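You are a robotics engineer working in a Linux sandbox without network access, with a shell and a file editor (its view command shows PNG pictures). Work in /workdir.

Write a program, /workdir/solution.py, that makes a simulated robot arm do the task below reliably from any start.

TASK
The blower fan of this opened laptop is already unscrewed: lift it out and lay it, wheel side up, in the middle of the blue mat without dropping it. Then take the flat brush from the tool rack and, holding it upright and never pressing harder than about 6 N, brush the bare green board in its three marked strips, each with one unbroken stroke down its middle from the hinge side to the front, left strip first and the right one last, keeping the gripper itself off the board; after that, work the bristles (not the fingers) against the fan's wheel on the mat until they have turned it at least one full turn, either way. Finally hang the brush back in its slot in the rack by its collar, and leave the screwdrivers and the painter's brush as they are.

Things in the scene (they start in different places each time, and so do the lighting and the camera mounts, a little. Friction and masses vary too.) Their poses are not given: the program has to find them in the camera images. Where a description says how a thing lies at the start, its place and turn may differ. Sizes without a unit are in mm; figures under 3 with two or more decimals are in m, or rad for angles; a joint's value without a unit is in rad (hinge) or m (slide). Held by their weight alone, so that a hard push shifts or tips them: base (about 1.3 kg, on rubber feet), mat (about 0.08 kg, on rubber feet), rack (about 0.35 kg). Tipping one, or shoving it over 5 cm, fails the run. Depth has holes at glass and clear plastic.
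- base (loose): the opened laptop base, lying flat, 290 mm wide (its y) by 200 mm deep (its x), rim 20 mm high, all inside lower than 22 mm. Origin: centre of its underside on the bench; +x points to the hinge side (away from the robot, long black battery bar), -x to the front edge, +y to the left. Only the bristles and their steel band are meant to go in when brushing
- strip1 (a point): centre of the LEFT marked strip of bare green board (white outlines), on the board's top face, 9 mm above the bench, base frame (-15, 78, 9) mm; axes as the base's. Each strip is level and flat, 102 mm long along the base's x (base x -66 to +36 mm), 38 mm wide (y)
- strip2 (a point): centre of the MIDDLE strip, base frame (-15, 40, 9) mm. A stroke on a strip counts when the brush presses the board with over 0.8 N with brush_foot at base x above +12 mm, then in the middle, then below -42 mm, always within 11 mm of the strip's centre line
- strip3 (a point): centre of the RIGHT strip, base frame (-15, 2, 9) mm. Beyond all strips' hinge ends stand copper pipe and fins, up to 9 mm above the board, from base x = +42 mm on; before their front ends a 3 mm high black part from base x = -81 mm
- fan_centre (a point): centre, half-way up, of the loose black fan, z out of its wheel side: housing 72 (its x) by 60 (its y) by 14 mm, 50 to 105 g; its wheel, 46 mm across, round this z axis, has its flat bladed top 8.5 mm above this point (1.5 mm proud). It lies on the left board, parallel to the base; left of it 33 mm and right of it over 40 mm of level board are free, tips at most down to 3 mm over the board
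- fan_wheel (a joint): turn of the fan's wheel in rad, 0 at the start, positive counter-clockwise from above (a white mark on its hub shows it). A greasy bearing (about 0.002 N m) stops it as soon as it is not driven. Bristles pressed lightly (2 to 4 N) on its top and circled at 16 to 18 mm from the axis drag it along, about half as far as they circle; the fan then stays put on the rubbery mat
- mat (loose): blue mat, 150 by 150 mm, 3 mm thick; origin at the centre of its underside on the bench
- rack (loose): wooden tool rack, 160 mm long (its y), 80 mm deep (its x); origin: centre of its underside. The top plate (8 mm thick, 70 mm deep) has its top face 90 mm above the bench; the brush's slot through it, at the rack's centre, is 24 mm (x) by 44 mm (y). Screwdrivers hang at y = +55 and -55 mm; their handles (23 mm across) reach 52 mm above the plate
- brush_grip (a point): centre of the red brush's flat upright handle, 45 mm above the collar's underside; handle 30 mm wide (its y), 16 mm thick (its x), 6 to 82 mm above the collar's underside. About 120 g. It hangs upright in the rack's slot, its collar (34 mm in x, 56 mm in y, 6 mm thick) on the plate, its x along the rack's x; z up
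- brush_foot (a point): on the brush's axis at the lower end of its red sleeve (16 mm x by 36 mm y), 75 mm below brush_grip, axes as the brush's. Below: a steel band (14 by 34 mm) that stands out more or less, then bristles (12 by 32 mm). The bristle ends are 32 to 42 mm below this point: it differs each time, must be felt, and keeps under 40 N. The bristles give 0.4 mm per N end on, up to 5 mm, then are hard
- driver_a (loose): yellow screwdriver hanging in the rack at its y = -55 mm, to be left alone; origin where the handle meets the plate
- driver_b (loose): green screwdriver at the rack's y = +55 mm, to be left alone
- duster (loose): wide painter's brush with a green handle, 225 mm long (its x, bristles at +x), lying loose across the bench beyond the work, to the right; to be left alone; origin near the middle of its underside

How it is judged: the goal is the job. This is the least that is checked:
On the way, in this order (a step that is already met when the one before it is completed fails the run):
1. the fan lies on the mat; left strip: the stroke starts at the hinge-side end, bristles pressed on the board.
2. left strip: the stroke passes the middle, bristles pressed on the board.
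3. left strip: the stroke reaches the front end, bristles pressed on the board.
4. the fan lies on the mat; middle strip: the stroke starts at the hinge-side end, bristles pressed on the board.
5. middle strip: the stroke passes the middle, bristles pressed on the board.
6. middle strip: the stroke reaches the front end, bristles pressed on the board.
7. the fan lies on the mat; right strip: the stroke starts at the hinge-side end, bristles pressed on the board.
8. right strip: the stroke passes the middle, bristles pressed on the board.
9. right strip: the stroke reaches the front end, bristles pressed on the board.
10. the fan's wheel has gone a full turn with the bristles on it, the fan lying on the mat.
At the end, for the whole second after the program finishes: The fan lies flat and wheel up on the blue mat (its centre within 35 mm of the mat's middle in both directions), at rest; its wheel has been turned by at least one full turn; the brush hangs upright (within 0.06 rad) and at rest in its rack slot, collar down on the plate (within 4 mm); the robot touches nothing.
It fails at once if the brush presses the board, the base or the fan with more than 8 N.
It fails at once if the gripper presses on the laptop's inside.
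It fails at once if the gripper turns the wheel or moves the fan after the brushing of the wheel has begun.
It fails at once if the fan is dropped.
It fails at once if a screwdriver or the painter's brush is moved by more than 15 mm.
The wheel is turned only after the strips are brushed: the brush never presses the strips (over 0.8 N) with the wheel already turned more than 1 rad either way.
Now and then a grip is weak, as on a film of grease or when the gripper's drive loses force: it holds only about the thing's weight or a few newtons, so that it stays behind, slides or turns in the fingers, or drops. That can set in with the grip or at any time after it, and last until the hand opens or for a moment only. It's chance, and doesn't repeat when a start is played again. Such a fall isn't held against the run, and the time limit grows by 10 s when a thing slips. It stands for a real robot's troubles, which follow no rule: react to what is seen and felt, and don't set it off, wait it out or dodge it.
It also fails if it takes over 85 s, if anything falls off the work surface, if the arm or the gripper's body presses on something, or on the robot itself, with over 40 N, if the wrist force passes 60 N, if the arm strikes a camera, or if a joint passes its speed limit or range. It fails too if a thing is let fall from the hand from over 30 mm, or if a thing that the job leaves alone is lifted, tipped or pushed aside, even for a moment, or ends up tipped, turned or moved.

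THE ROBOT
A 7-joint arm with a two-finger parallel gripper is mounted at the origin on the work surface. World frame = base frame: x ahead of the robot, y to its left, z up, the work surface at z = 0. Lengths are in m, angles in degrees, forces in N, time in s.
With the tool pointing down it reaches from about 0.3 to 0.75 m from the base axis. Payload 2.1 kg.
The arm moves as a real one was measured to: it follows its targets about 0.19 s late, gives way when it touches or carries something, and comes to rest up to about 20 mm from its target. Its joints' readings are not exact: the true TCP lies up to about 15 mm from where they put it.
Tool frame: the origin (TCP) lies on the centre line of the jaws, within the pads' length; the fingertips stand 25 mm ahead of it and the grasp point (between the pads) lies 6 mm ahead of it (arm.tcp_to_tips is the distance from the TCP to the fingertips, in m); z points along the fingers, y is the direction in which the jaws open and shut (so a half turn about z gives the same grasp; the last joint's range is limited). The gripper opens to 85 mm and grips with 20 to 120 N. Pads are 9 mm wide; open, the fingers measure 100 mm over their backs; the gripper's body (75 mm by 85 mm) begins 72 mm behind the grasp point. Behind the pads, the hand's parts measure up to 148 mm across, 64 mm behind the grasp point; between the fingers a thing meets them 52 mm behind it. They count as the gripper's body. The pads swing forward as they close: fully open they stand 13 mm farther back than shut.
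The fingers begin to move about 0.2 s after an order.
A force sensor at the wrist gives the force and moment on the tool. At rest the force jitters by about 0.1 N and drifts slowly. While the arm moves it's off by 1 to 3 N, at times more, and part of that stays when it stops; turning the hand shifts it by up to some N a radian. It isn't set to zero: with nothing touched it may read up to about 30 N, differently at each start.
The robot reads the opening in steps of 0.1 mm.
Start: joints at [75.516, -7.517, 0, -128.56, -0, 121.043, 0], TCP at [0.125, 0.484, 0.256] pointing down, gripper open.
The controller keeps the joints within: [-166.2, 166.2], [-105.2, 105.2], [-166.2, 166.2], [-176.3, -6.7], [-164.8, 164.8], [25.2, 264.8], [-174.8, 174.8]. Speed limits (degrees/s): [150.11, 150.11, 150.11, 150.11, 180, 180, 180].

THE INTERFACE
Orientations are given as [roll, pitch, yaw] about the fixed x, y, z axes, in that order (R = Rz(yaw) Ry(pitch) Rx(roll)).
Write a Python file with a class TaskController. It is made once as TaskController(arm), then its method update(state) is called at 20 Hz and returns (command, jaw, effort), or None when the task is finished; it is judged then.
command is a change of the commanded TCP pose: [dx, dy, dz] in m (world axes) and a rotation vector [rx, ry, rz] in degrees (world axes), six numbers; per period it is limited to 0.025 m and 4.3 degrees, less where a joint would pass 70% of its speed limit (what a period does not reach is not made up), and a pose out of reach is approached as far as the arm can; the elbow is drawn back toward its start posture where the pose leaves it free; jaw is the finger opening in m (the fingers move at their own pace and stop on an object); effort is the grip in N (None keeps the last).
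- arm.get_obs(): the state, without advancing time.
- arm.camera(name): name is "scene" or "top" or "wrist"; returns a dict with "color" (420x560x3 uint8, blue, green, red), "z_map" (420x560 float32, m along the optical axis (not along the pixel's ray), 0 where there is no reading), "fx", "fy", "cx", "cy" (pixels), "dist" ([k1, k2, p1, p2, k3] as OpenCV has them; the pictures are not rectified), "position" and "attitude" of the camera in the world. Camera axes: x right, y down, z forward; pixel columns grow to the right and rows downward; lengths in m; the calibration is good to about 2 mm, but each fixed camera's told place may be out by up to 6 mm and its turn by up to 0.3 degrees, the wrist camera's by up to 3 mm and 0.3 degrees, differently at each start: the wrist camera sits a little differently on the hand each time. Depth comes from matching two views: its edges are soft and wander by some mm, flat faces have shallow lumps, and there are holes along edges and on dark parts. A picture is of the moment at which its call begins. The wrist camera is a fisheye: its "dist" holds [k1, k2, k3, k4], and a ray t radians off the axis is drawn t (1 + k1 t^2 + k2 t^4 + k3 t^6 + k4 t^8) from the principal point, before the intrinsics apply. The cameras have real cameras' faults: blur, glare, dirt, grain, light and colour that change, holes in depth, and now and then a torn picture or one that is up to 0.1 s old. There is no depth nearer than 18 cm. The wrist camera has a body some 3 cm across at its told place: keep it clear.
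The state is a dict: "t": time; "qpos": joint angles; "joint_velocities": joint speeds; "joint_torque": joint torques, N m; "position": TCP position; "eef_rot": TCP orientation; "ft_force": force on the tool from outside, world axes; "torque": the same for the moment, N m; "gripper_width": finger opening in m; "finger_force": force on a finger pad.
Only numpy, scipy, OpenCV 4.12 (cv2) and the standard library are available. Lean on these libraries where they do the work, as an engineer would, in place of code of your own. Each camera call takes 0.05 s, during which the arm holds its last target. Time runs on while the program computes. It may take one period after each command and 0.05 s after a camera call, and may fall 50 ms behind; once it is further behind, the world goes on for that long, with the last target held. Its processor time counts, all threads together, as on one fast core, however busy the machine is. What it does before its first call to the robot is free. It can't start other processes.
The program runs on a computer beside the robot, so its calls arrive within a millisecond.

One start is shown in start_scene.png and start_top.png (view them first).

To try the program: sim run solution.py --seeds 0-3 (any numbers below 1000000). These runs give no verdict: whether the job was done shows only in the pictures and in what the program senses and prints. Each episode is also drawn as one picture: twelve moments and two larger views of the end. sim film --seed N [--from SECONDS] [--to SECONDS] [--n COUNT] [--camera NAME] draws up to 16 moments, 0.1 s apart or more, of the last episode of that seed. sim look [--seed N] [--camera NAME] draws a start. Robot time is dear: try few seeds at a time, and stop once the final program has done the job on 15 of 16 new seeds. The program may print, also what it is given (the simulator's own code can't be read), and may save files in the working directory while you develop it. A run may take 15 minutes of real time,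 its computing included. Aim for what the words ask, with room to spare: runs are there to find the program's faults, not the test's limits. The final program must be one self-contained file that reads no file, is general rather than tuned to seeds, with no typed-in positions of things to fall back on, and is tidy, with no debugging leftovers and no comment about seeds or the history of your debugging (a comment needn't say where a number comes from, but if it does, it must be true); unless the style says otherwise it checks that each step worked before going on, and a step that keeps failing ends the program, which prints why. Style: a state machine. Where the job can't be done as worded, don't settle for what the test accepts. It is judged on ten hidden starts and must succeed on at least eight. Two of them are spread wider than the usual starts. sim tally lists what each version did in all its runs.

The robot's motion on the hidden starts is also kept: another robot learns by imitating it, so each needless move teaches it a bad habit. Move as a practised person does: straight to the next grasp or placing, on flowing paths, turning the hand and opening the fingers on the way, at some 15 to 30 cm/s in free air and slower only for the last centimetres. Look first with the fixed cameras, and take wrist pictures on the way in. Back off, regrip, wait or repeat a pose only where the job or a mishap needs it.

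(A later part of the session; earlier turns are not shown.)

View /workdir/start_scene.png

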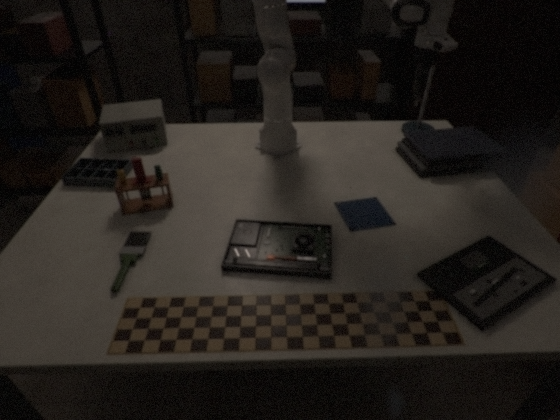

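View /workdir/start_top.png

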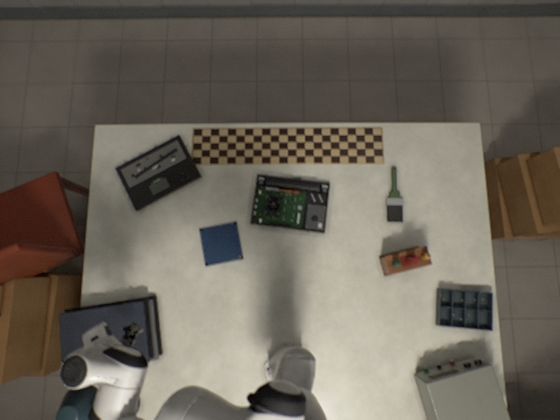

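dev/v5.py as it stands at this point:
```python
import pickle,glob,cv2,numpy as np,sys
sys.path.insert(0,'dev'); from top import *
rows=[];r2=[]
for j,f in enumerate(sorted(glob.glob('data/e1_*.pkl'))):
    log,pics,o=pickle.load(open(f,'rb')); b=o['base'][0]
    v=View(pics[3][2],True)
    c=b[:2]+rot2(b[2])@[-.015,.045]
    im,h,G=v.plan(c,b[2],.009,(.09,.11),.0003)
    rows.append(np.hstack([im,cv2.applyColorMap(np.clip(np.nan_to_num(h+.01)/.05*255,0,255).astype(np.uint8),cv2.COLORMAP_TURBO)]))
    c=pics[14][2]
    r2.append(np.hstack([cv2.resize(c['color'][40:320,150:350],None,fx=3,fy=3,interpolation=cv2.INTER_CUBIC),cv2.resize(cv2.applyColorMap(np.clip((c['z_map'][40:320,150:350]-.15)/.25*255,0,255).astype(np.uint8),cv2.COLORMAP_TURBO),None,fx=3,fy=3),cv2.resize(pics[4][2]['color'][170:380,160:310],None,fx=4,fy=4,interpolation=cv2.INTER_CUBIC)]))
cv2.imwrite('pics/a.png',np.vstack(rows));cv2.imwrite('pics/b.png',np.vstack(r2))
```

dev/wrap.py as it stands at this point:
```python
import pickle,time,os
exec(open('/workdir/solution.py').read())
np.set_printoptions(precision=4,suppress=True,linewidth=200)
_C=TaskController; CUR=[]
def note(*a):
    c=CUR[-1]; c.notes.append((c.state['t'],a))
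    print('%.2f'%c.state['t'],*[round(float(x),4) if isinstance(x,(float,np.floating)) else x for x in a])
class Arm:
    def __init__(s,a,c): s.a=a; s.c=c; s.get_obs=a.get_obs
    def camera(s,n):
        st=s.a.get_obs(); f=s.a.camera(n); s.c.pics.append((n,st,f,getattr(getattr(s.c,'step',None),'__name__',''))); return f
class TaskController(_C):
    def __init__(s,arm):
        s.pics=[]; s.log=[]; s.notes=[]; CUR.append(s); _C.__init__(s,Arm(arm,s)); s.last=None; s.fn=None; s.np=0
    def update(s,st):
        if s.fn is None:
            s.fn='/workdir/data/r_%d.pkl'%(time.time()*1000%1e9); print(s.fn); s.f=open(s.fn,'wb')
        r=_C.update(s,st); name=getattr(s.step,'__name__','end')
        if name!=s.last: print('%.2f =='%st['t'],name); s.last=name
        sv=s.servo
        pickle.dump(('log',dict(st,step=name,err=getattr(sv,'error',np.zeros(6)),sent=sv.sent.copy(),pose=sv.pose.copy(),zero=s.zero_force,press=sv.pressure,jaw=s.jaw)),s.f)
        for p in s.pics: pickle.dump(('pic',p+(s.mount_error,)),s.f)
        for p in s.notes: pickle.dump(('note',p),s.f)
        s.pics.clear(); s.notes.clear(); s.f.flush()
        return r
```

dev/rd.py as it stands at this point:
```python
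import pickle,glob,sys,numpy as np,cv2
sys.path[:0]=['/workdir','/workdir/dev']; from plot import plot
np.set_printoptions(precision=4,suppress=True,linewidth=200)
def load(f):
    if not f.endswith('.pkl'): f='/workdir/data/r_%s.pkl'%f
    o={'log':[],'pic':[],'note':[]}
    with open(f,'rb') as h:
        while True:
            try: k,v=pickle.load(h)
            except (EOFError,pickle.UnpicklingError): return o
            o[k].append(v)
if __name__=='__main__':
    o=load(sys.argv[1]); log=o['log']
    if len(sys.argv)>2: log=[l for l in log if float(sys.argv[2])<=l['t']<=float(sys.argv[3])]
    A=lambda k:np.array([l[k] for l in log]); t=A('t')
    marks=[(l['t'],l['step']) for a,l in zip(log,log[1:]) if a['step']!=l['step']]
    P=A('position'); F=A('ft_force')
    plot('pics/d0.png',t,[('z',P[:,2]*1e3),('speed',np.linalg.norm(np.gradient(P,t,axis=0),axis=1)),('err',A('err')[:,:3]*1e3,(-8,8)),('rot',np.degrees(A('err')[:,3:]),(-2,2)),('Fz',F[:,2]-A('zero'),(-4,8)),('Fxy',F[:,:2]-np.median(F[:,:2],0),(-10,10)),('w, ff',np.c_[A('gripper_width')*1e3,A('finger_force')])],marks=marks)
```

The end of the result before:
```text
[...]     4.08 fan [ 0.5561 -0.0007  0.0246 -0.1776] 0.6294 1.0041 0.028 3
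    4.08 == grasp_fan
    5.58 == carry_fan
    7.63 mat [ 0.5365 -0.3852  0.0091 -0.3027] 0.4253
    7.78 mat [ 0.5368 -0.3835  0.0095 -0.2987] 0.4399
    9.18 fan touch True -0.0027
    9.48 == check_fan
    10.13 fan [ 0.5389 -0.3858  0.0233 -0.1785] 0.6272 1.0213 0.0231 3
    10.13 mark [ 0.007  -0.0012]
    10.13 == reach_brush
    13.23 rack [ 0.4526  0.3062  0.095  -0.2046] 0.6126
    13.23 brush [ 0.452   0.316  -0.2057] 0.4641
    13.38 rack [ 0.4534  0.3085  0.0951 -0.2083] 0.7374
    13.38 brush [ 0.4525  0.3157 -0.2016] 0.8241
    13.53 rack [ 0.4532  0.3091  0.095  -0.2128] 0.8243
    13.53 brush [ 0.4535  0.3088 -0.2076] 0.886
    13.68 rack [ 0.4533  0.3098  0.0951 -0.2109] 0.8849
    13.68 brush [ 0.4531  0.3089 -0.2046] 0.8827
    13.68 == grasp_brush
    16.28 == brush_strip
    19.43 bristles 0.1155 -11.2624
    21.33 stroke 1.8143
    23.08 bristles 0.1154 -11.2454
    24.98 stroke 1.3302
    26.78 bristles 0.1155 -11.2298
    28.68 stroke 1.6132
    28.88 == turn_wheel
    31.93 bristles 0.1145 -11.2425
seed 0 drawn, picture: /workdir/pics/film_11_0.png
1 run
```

```bash
cd /workdir; python3 dev/rd.py 221056021; cat > dev/sheet.py <<'E'
from rd import *
o=load(sys.argv[1]); t0,t1=map(float,sys.argv[2:4]); crop=len(sys.argv)>4
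ims=[]
for n,st,f,step,me in o['pic']:
    if n=='wrist' and t0<=st['t']<=t1:
        im=f['color'].copy()
        if crop: im=cv2.resize(im[150:360,105:385],None,fx=2,fy=2,interpolation=cv2.INTER_CUBIC)
        cv2.putText(im,'%.2f %s'%(st['t'],step),(5,15),0,.5,(0,255,255)); ims.append(im)
ims=ims[::max(1,-(-len(ims)//12))]
while len(ims)%3: ims.append(0*ims[0])
cv2.imwrite('pics/a.png',np.vstack([np.hstack(ims[i:i+3]) for i in range(0,len(ims),3)]))
E
python3 dev/sheet.py 221056021 14 35 c; ls -la data | tail -3
```

View /workdir/pics/d0.png

View /workdir/pics/a.png

```text
-rw-r--r-- 1 agent agent 26963803 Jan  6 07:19 e1_219990885.pkl
-rw-r--r-- 1 agent agent 67108864 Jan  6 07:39 r_221056021.pkl
-rw-r--r-- 1 agent agent      480 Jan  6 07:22 x.npy
```

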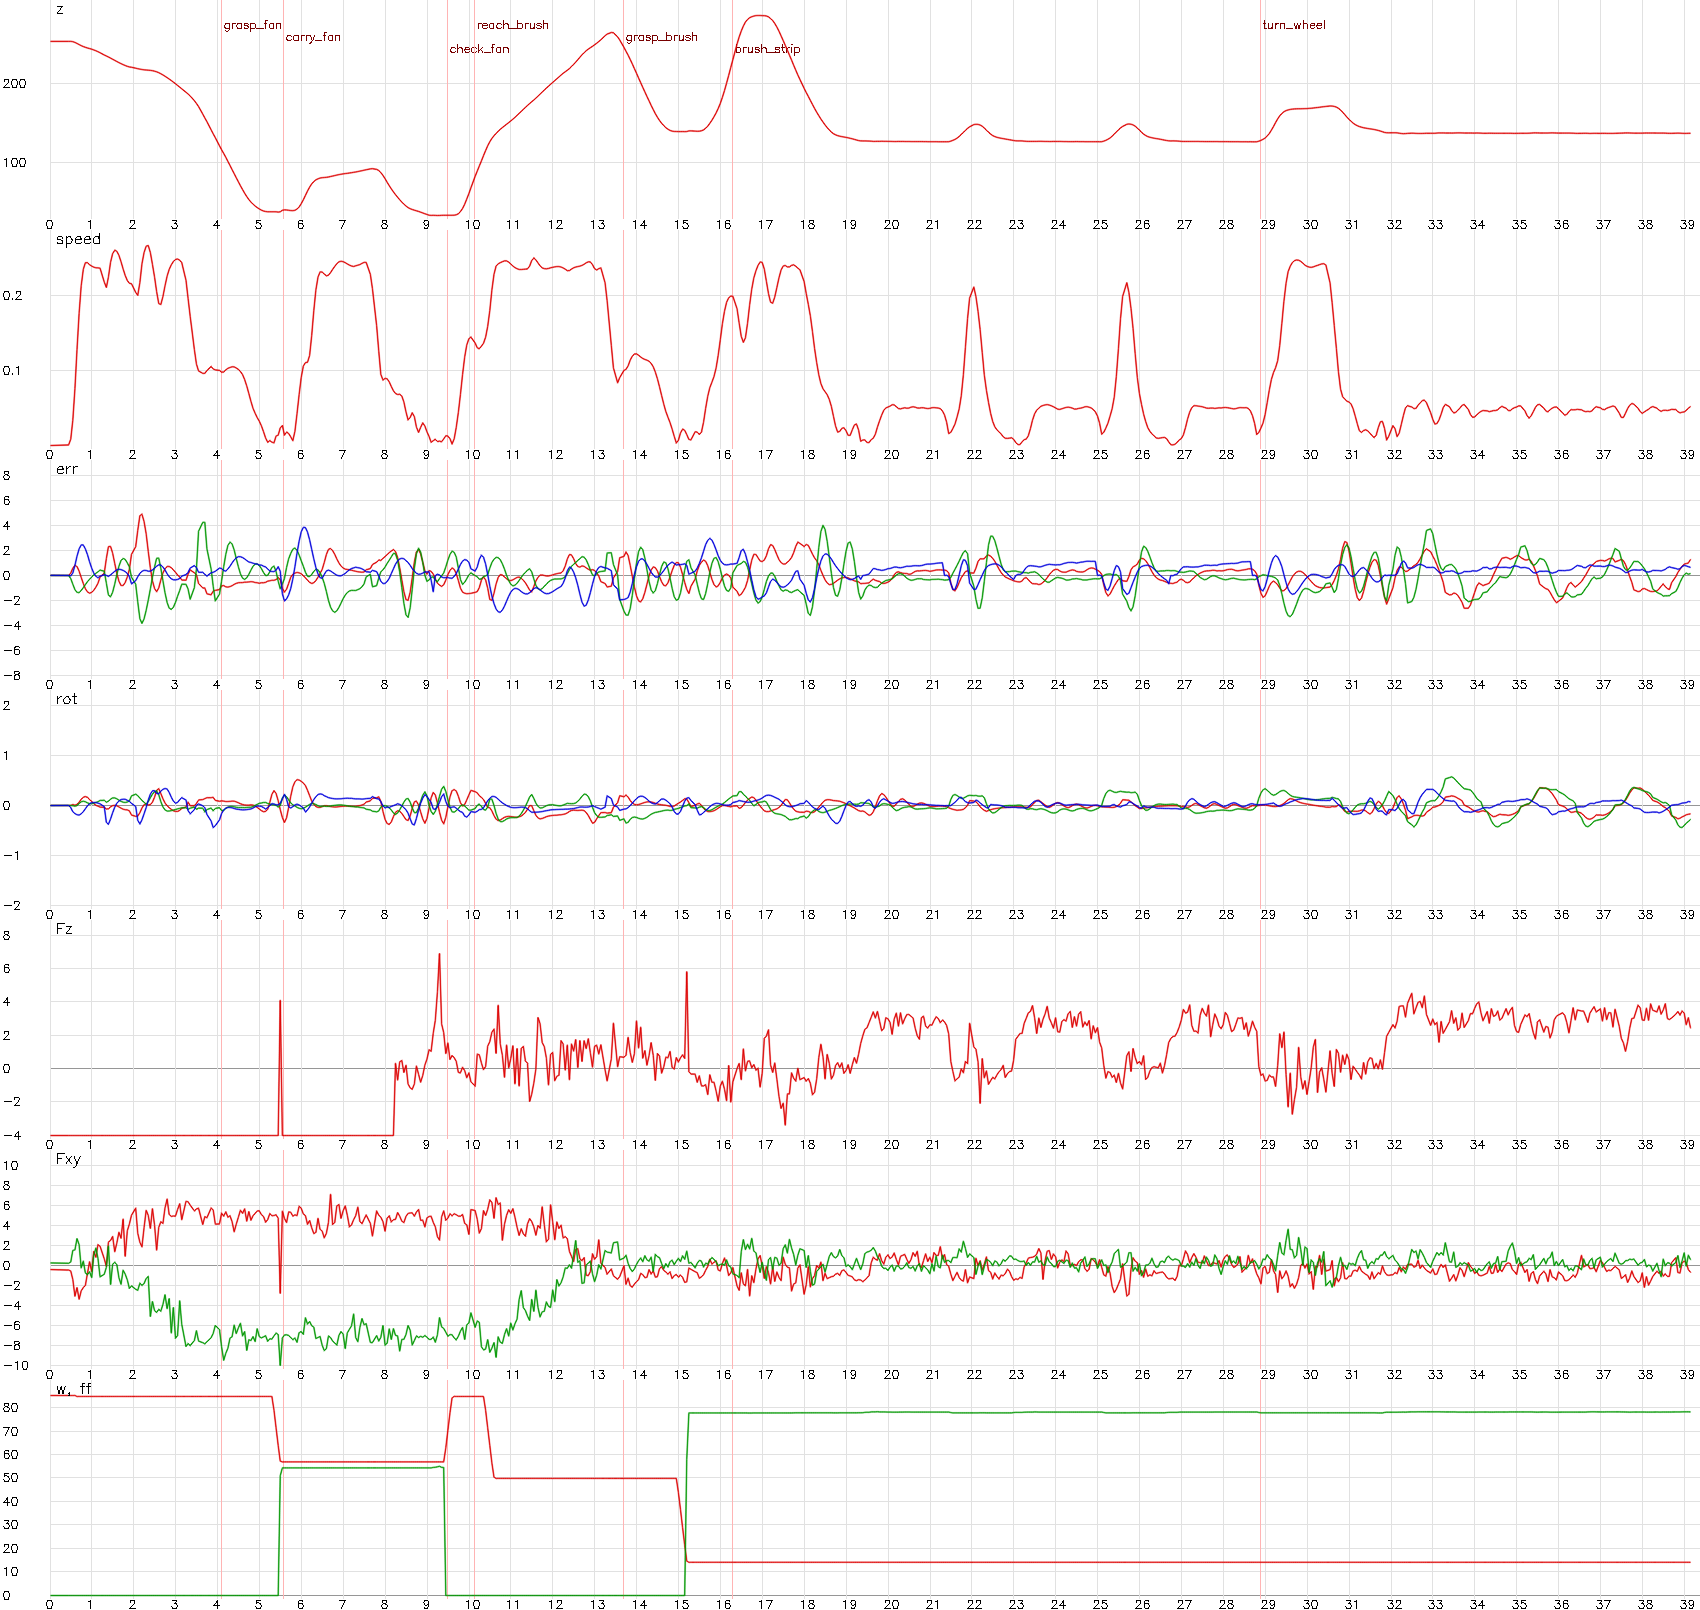

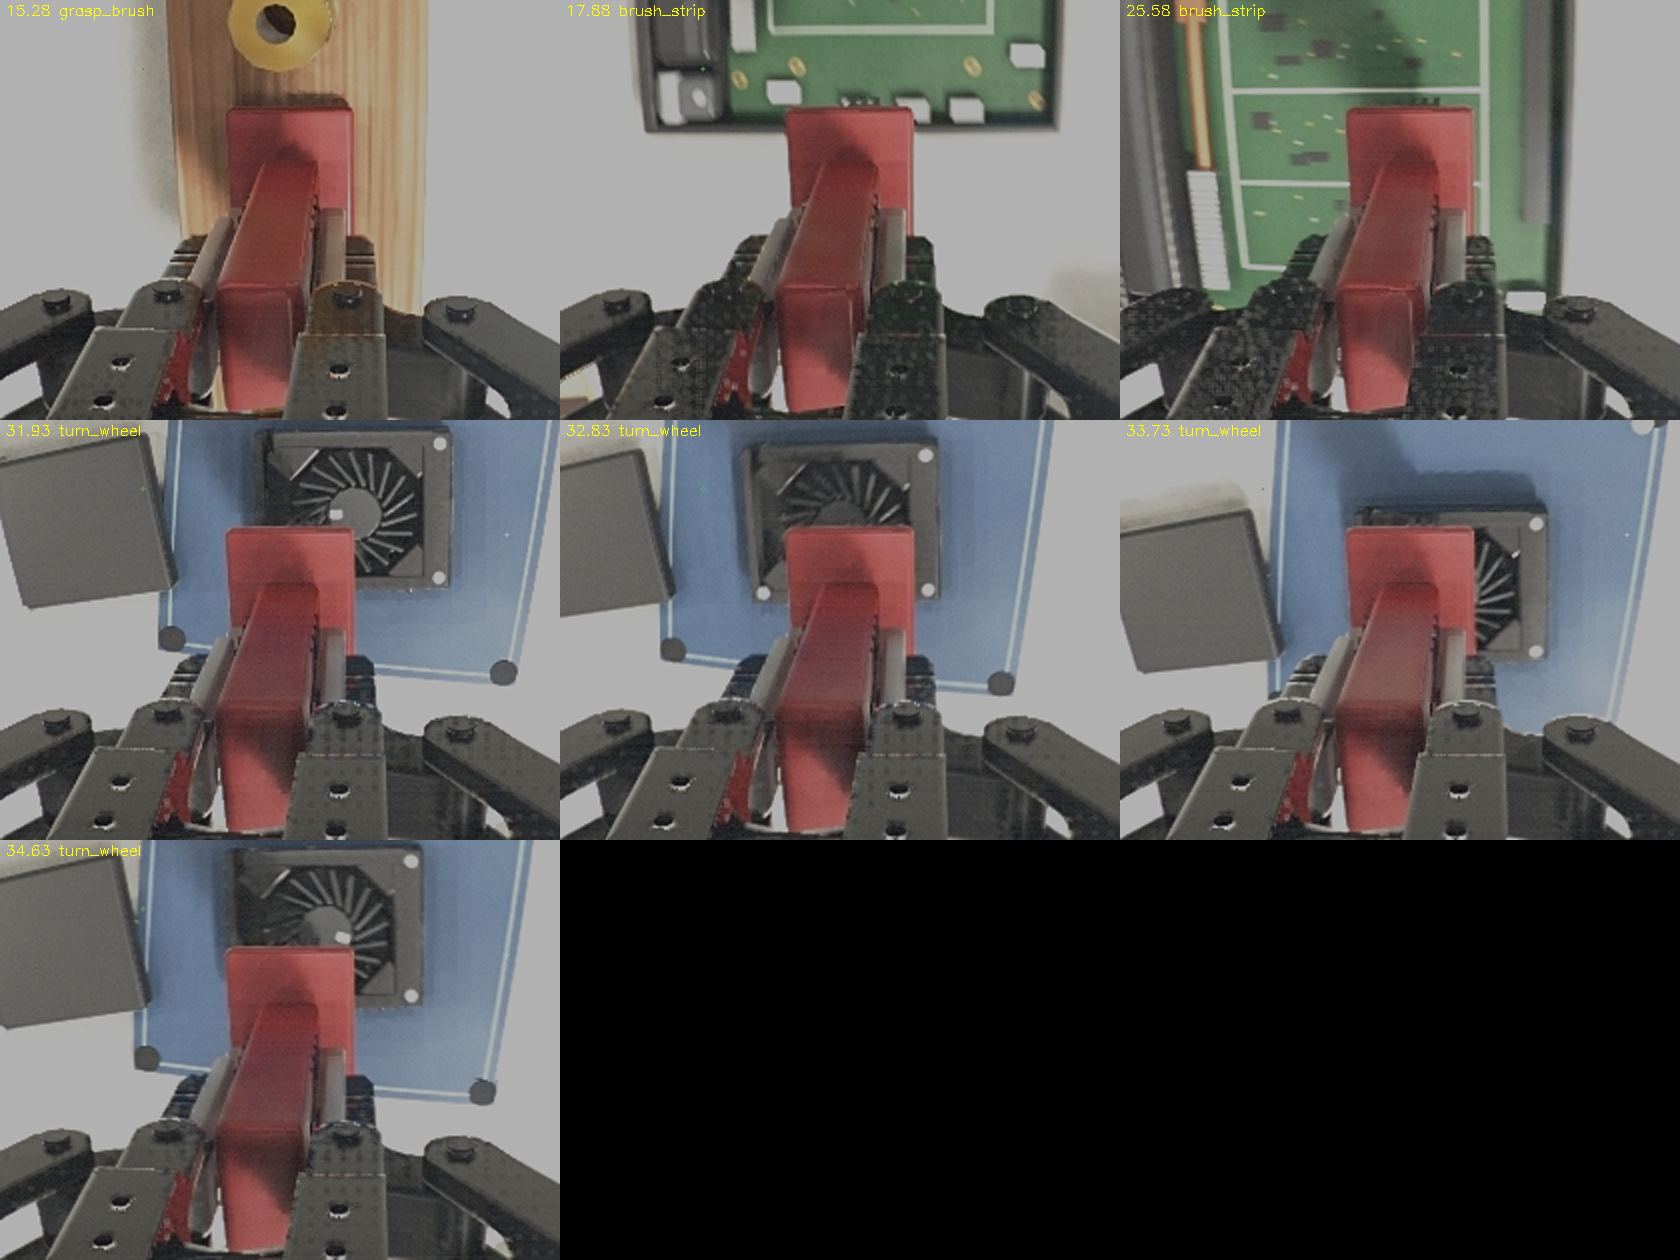

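```bash
cd /workdir; python3 - <<'E'
s=open('dev/wrap.py').read()
s=s.replace("        for p in s.pics: pickle.dump(('pic',p+(s.mount_error,)),s.f)\n","""        for p in s.pics:
            if s.f.tell()<62e6: pickle.dump(('pic',(p[0],p[1],dict(p[2],z_map=(p[2]['z_map']*2e4).astype(np.uint16)),p[3],s.mount_error)),s.f)
""")
open('dev/wrap.py','w').write(s)
s=open('dev/rd.py').read()
s=s.replace("            o[k].append(v)","            if k=='pic' and v[2]['z_map'].dtype==np.uint16: v[2]['z_map']=v[2]['z_map'].astype(np.float32)/2e4\n            o[k].append(v)")
open('dev/rd.py','w').write(s)
E
cat > dev/touch.py <<'E'
exec(open('/workdir/dev/wrap.py').read())
_W=TaskController
class TaskController(_W):
    def grasp_fan(s):
        yield from s.move(on(s.fan,z=.07)); yield from s.wait(.7)
        p=s.look(); st=find_strips(p,s.strips); yield
        s.jaw=.057
        yield from s.travel(on(s.mat,z=.085),s.fan[3]); yield from s.wait(.7)
        p=s.look(); s.lean=p.lean; m=find_mat(p,s.mat)
        yield from s.move(on(m,z=.03),speed=.08)
        t=yield from s.feel_down(m[2]+.005,.006,1.5)
        note('TOUCH',t,(s.servo.pose[2]-m[2])*1e3,s.mount_error[2]*1e3,s.state['gripper_width'])
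        return None
E
sim run dev/touch.py --seeds 1-5 | grep -v -e survey -e ' fan ' -e ==
```

```text
seed 1: ran (9.72 s, 0.22 s of it while the program computed)
  peaks (forces smoothed over 0.04 s; joint_speed as a share of its limit): {'wrist_N': 2.4, 'joint_speed': 0.16}
  printed:
    /workdir/data/r_221217820.pkl
    2.12 mount [-0.0014 -0.002   0.0027] 0.9118
    2.57 strips [0.5481 0.1695 0.0129 0.1738] 0.7188 0.0134
    2.77 strips [0.5486 0.1692 0.0139 0.1729] 0.8688 0.0138
    2.97 strips [0.5506 0.1667 0.0119 0.1649] 0.9 0.014
    3.17 strips [0.5488 0.1689 0.0125 0.1726] 0.8938 0.0141
    3.37 strips [0.5484 0.1696 0.0146 0.1708] 0.8812 0.0141
    4.17 strips [0.5488 0.1697 0.0148 0.1717] 0.8625 0.0142
    5.97 mat [0.4358 0.3845 0.008  0.0134] 0.5922
    8.42 TOUCH True 21.2522 0.7213 0.057
seed 2: stopped at 13.82 s: the force at the wrist passed 60 N (13.82 s, 0.28 s of it while the program computed)
  peaks (forces smoothed over 0.04 s; joint_speed as a share of its limit): {'wrist_N': 60.12, 'joint_speed': 0.18}
  printed:
    /workdir/data/r_221217498.pkl
    2.17 mount [-0.0026  0.0005  0.0014] 0.9412
    3.17 strips [ 0.5501 -0.002   0.0131 -0.1729] 0.6875 0.0136
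    3.38 strips [ 0.5499 -0.0019  0.0135 -0.1723] 0.8562 0.0136
    3.58 strips [ 0.5502 -0.002   0.0143 -0.1742] 0.9 0.0139
    3.77 strips [ 0.5502 -0.0016  0.0128 -0.1702] 0.875 0.0139
    3.98 strips [ 0.5506 -0.0015  0.0149 -0.1757] 0.875 0.014
    4.78 strips [ 0.5509 -0.0011  0.0149 -0.1733] 0.8313 0.0142
    7.33 mat [ 0.4794 -0.3886  0.0087 -0.2146] 0.5783
seed 3: ran (10.47 s, 0.22 s of it while the program computed)
  peaks (forces smoothed over 0.04 s; joint_speed as a share of its limit): {'wrist_N': 2.94, 'joint_speed': 0.24}
  printed:
    /workdir/data/r_221217838.pkl
    2.12 mount [-0.0002  0.0002  0.0035] 0.951
    2.62 strips [0.426  0.0462 0.0113 0.0238] 0.6687 0.0129
    2.82 strips [0.4261 0.046  0.012  0.0261] 0.8187 0.013
    3.02 strips [0.4259 0.0462 0.0132 0.0247] 0.875 0.013
    3.22 strips [0.4263 0.0465 0.01   0.0229] 0.8812 0.0129
    3.42 strips [0.4261 0.047  0.0133 0.0247] 0.8625 0.013
    4.22 strips [0.426  0.0476 0.0133 0.0266] 0.8313 0.0131
    6.62 mat [ 0.5541 -0.2864  0.009   0.0024] 0.7236
    9.17 TOUCH True 20.9537 1.4584 0.057
seed 4: ran (10.84 s, 0.19 s of it while the program computed)
  peaks (forces smoothed over 0.04 s; joint_speed as a share of its limit): {'wrist_N': 2.08, 'joint_speed': 0.26}
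  printed:
    /workdir/data/r_221217700.pkl
    2.09 mount [-0.0001  0.0003 -0.0007] 0.9412
    3.29 strips [ 0.6729  0.0267  0.0138 -0.1941] 0.6813 0.0159
    3.49 strips [ 0.6718  0.0284  0.0136 -0.1937] 0.8063 0.0163
    3.69 strips [ 0.6666  0.0339  0.016  -0.177 ] 0.8812 0.0165
    3.89 strips [ 0.6666  0.0345  0.0163 -0.1781] 0.8688 0.0163
    4.09 strips [ 0.6667  0.034   0.0143 -0.1752] 0.8187 0.0164
    4.89 strips [ 0.6669  0.0348  0.0164 -0.1768] 0.825 0.0165
    6.84 mat [ 0.4908  0.2413  0.009  -0.0165] 0.6146
    9.54 TOUCH True 20.0156 -2.7031 0.057
seed 5: ran (10.69 s, 0.19 s of it while the program computed)
  peaks (forces smoothed over 0.04 s; joint_speed as a share of its limit): {'wrist_N': 6.1, 'joint_speed': 0.2}
  printed:
    /workdir/data/r_221249305.pkl
    2.09 mount [0.002  0.0008 0.0011] 0.8922
    2.59 strips [ 0.514   0.1294  0.0127 -0.1101] 0.6937 0.0146
    2.79 strips [ 0.5098  0.1356  0.0133 -0.0957] 0.8938 0.0145
    2.99 strips [ 0.5097  0.1358  0.0136 -0.0974] 0.8875 0.0145
    3.19 strips [ 0.5095  0.136   0.0139 -0.0984] 0.8875 0.0145
    3.39 strips [ 0.5098  0.1361  0.0142 -0.0981] 0.8438 0.0145
    4.19 strips [ 0.5103  0.137   0.0145 -0.0972] 0.825 0.0145
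    6.84 mat [ 0.3916 -0.2587  0.0077 -0.1628] 0.6802
    9.39 TOUCH True 20.5088 -0.8752 0.057
seed 1 drawn, picture: /workdir/pics/film_16_1.png
seed 2 drawn, picture: /workdir/pics/film_16_2.png
seed 3 drawn, picture: /workdir/pics/film_16_3.png
seed 4 drawn, picture: /workdir/pics/film_16_4.png
seed 5 drawn, picture: /workdir/pics/film_16_5.png
5 run
```

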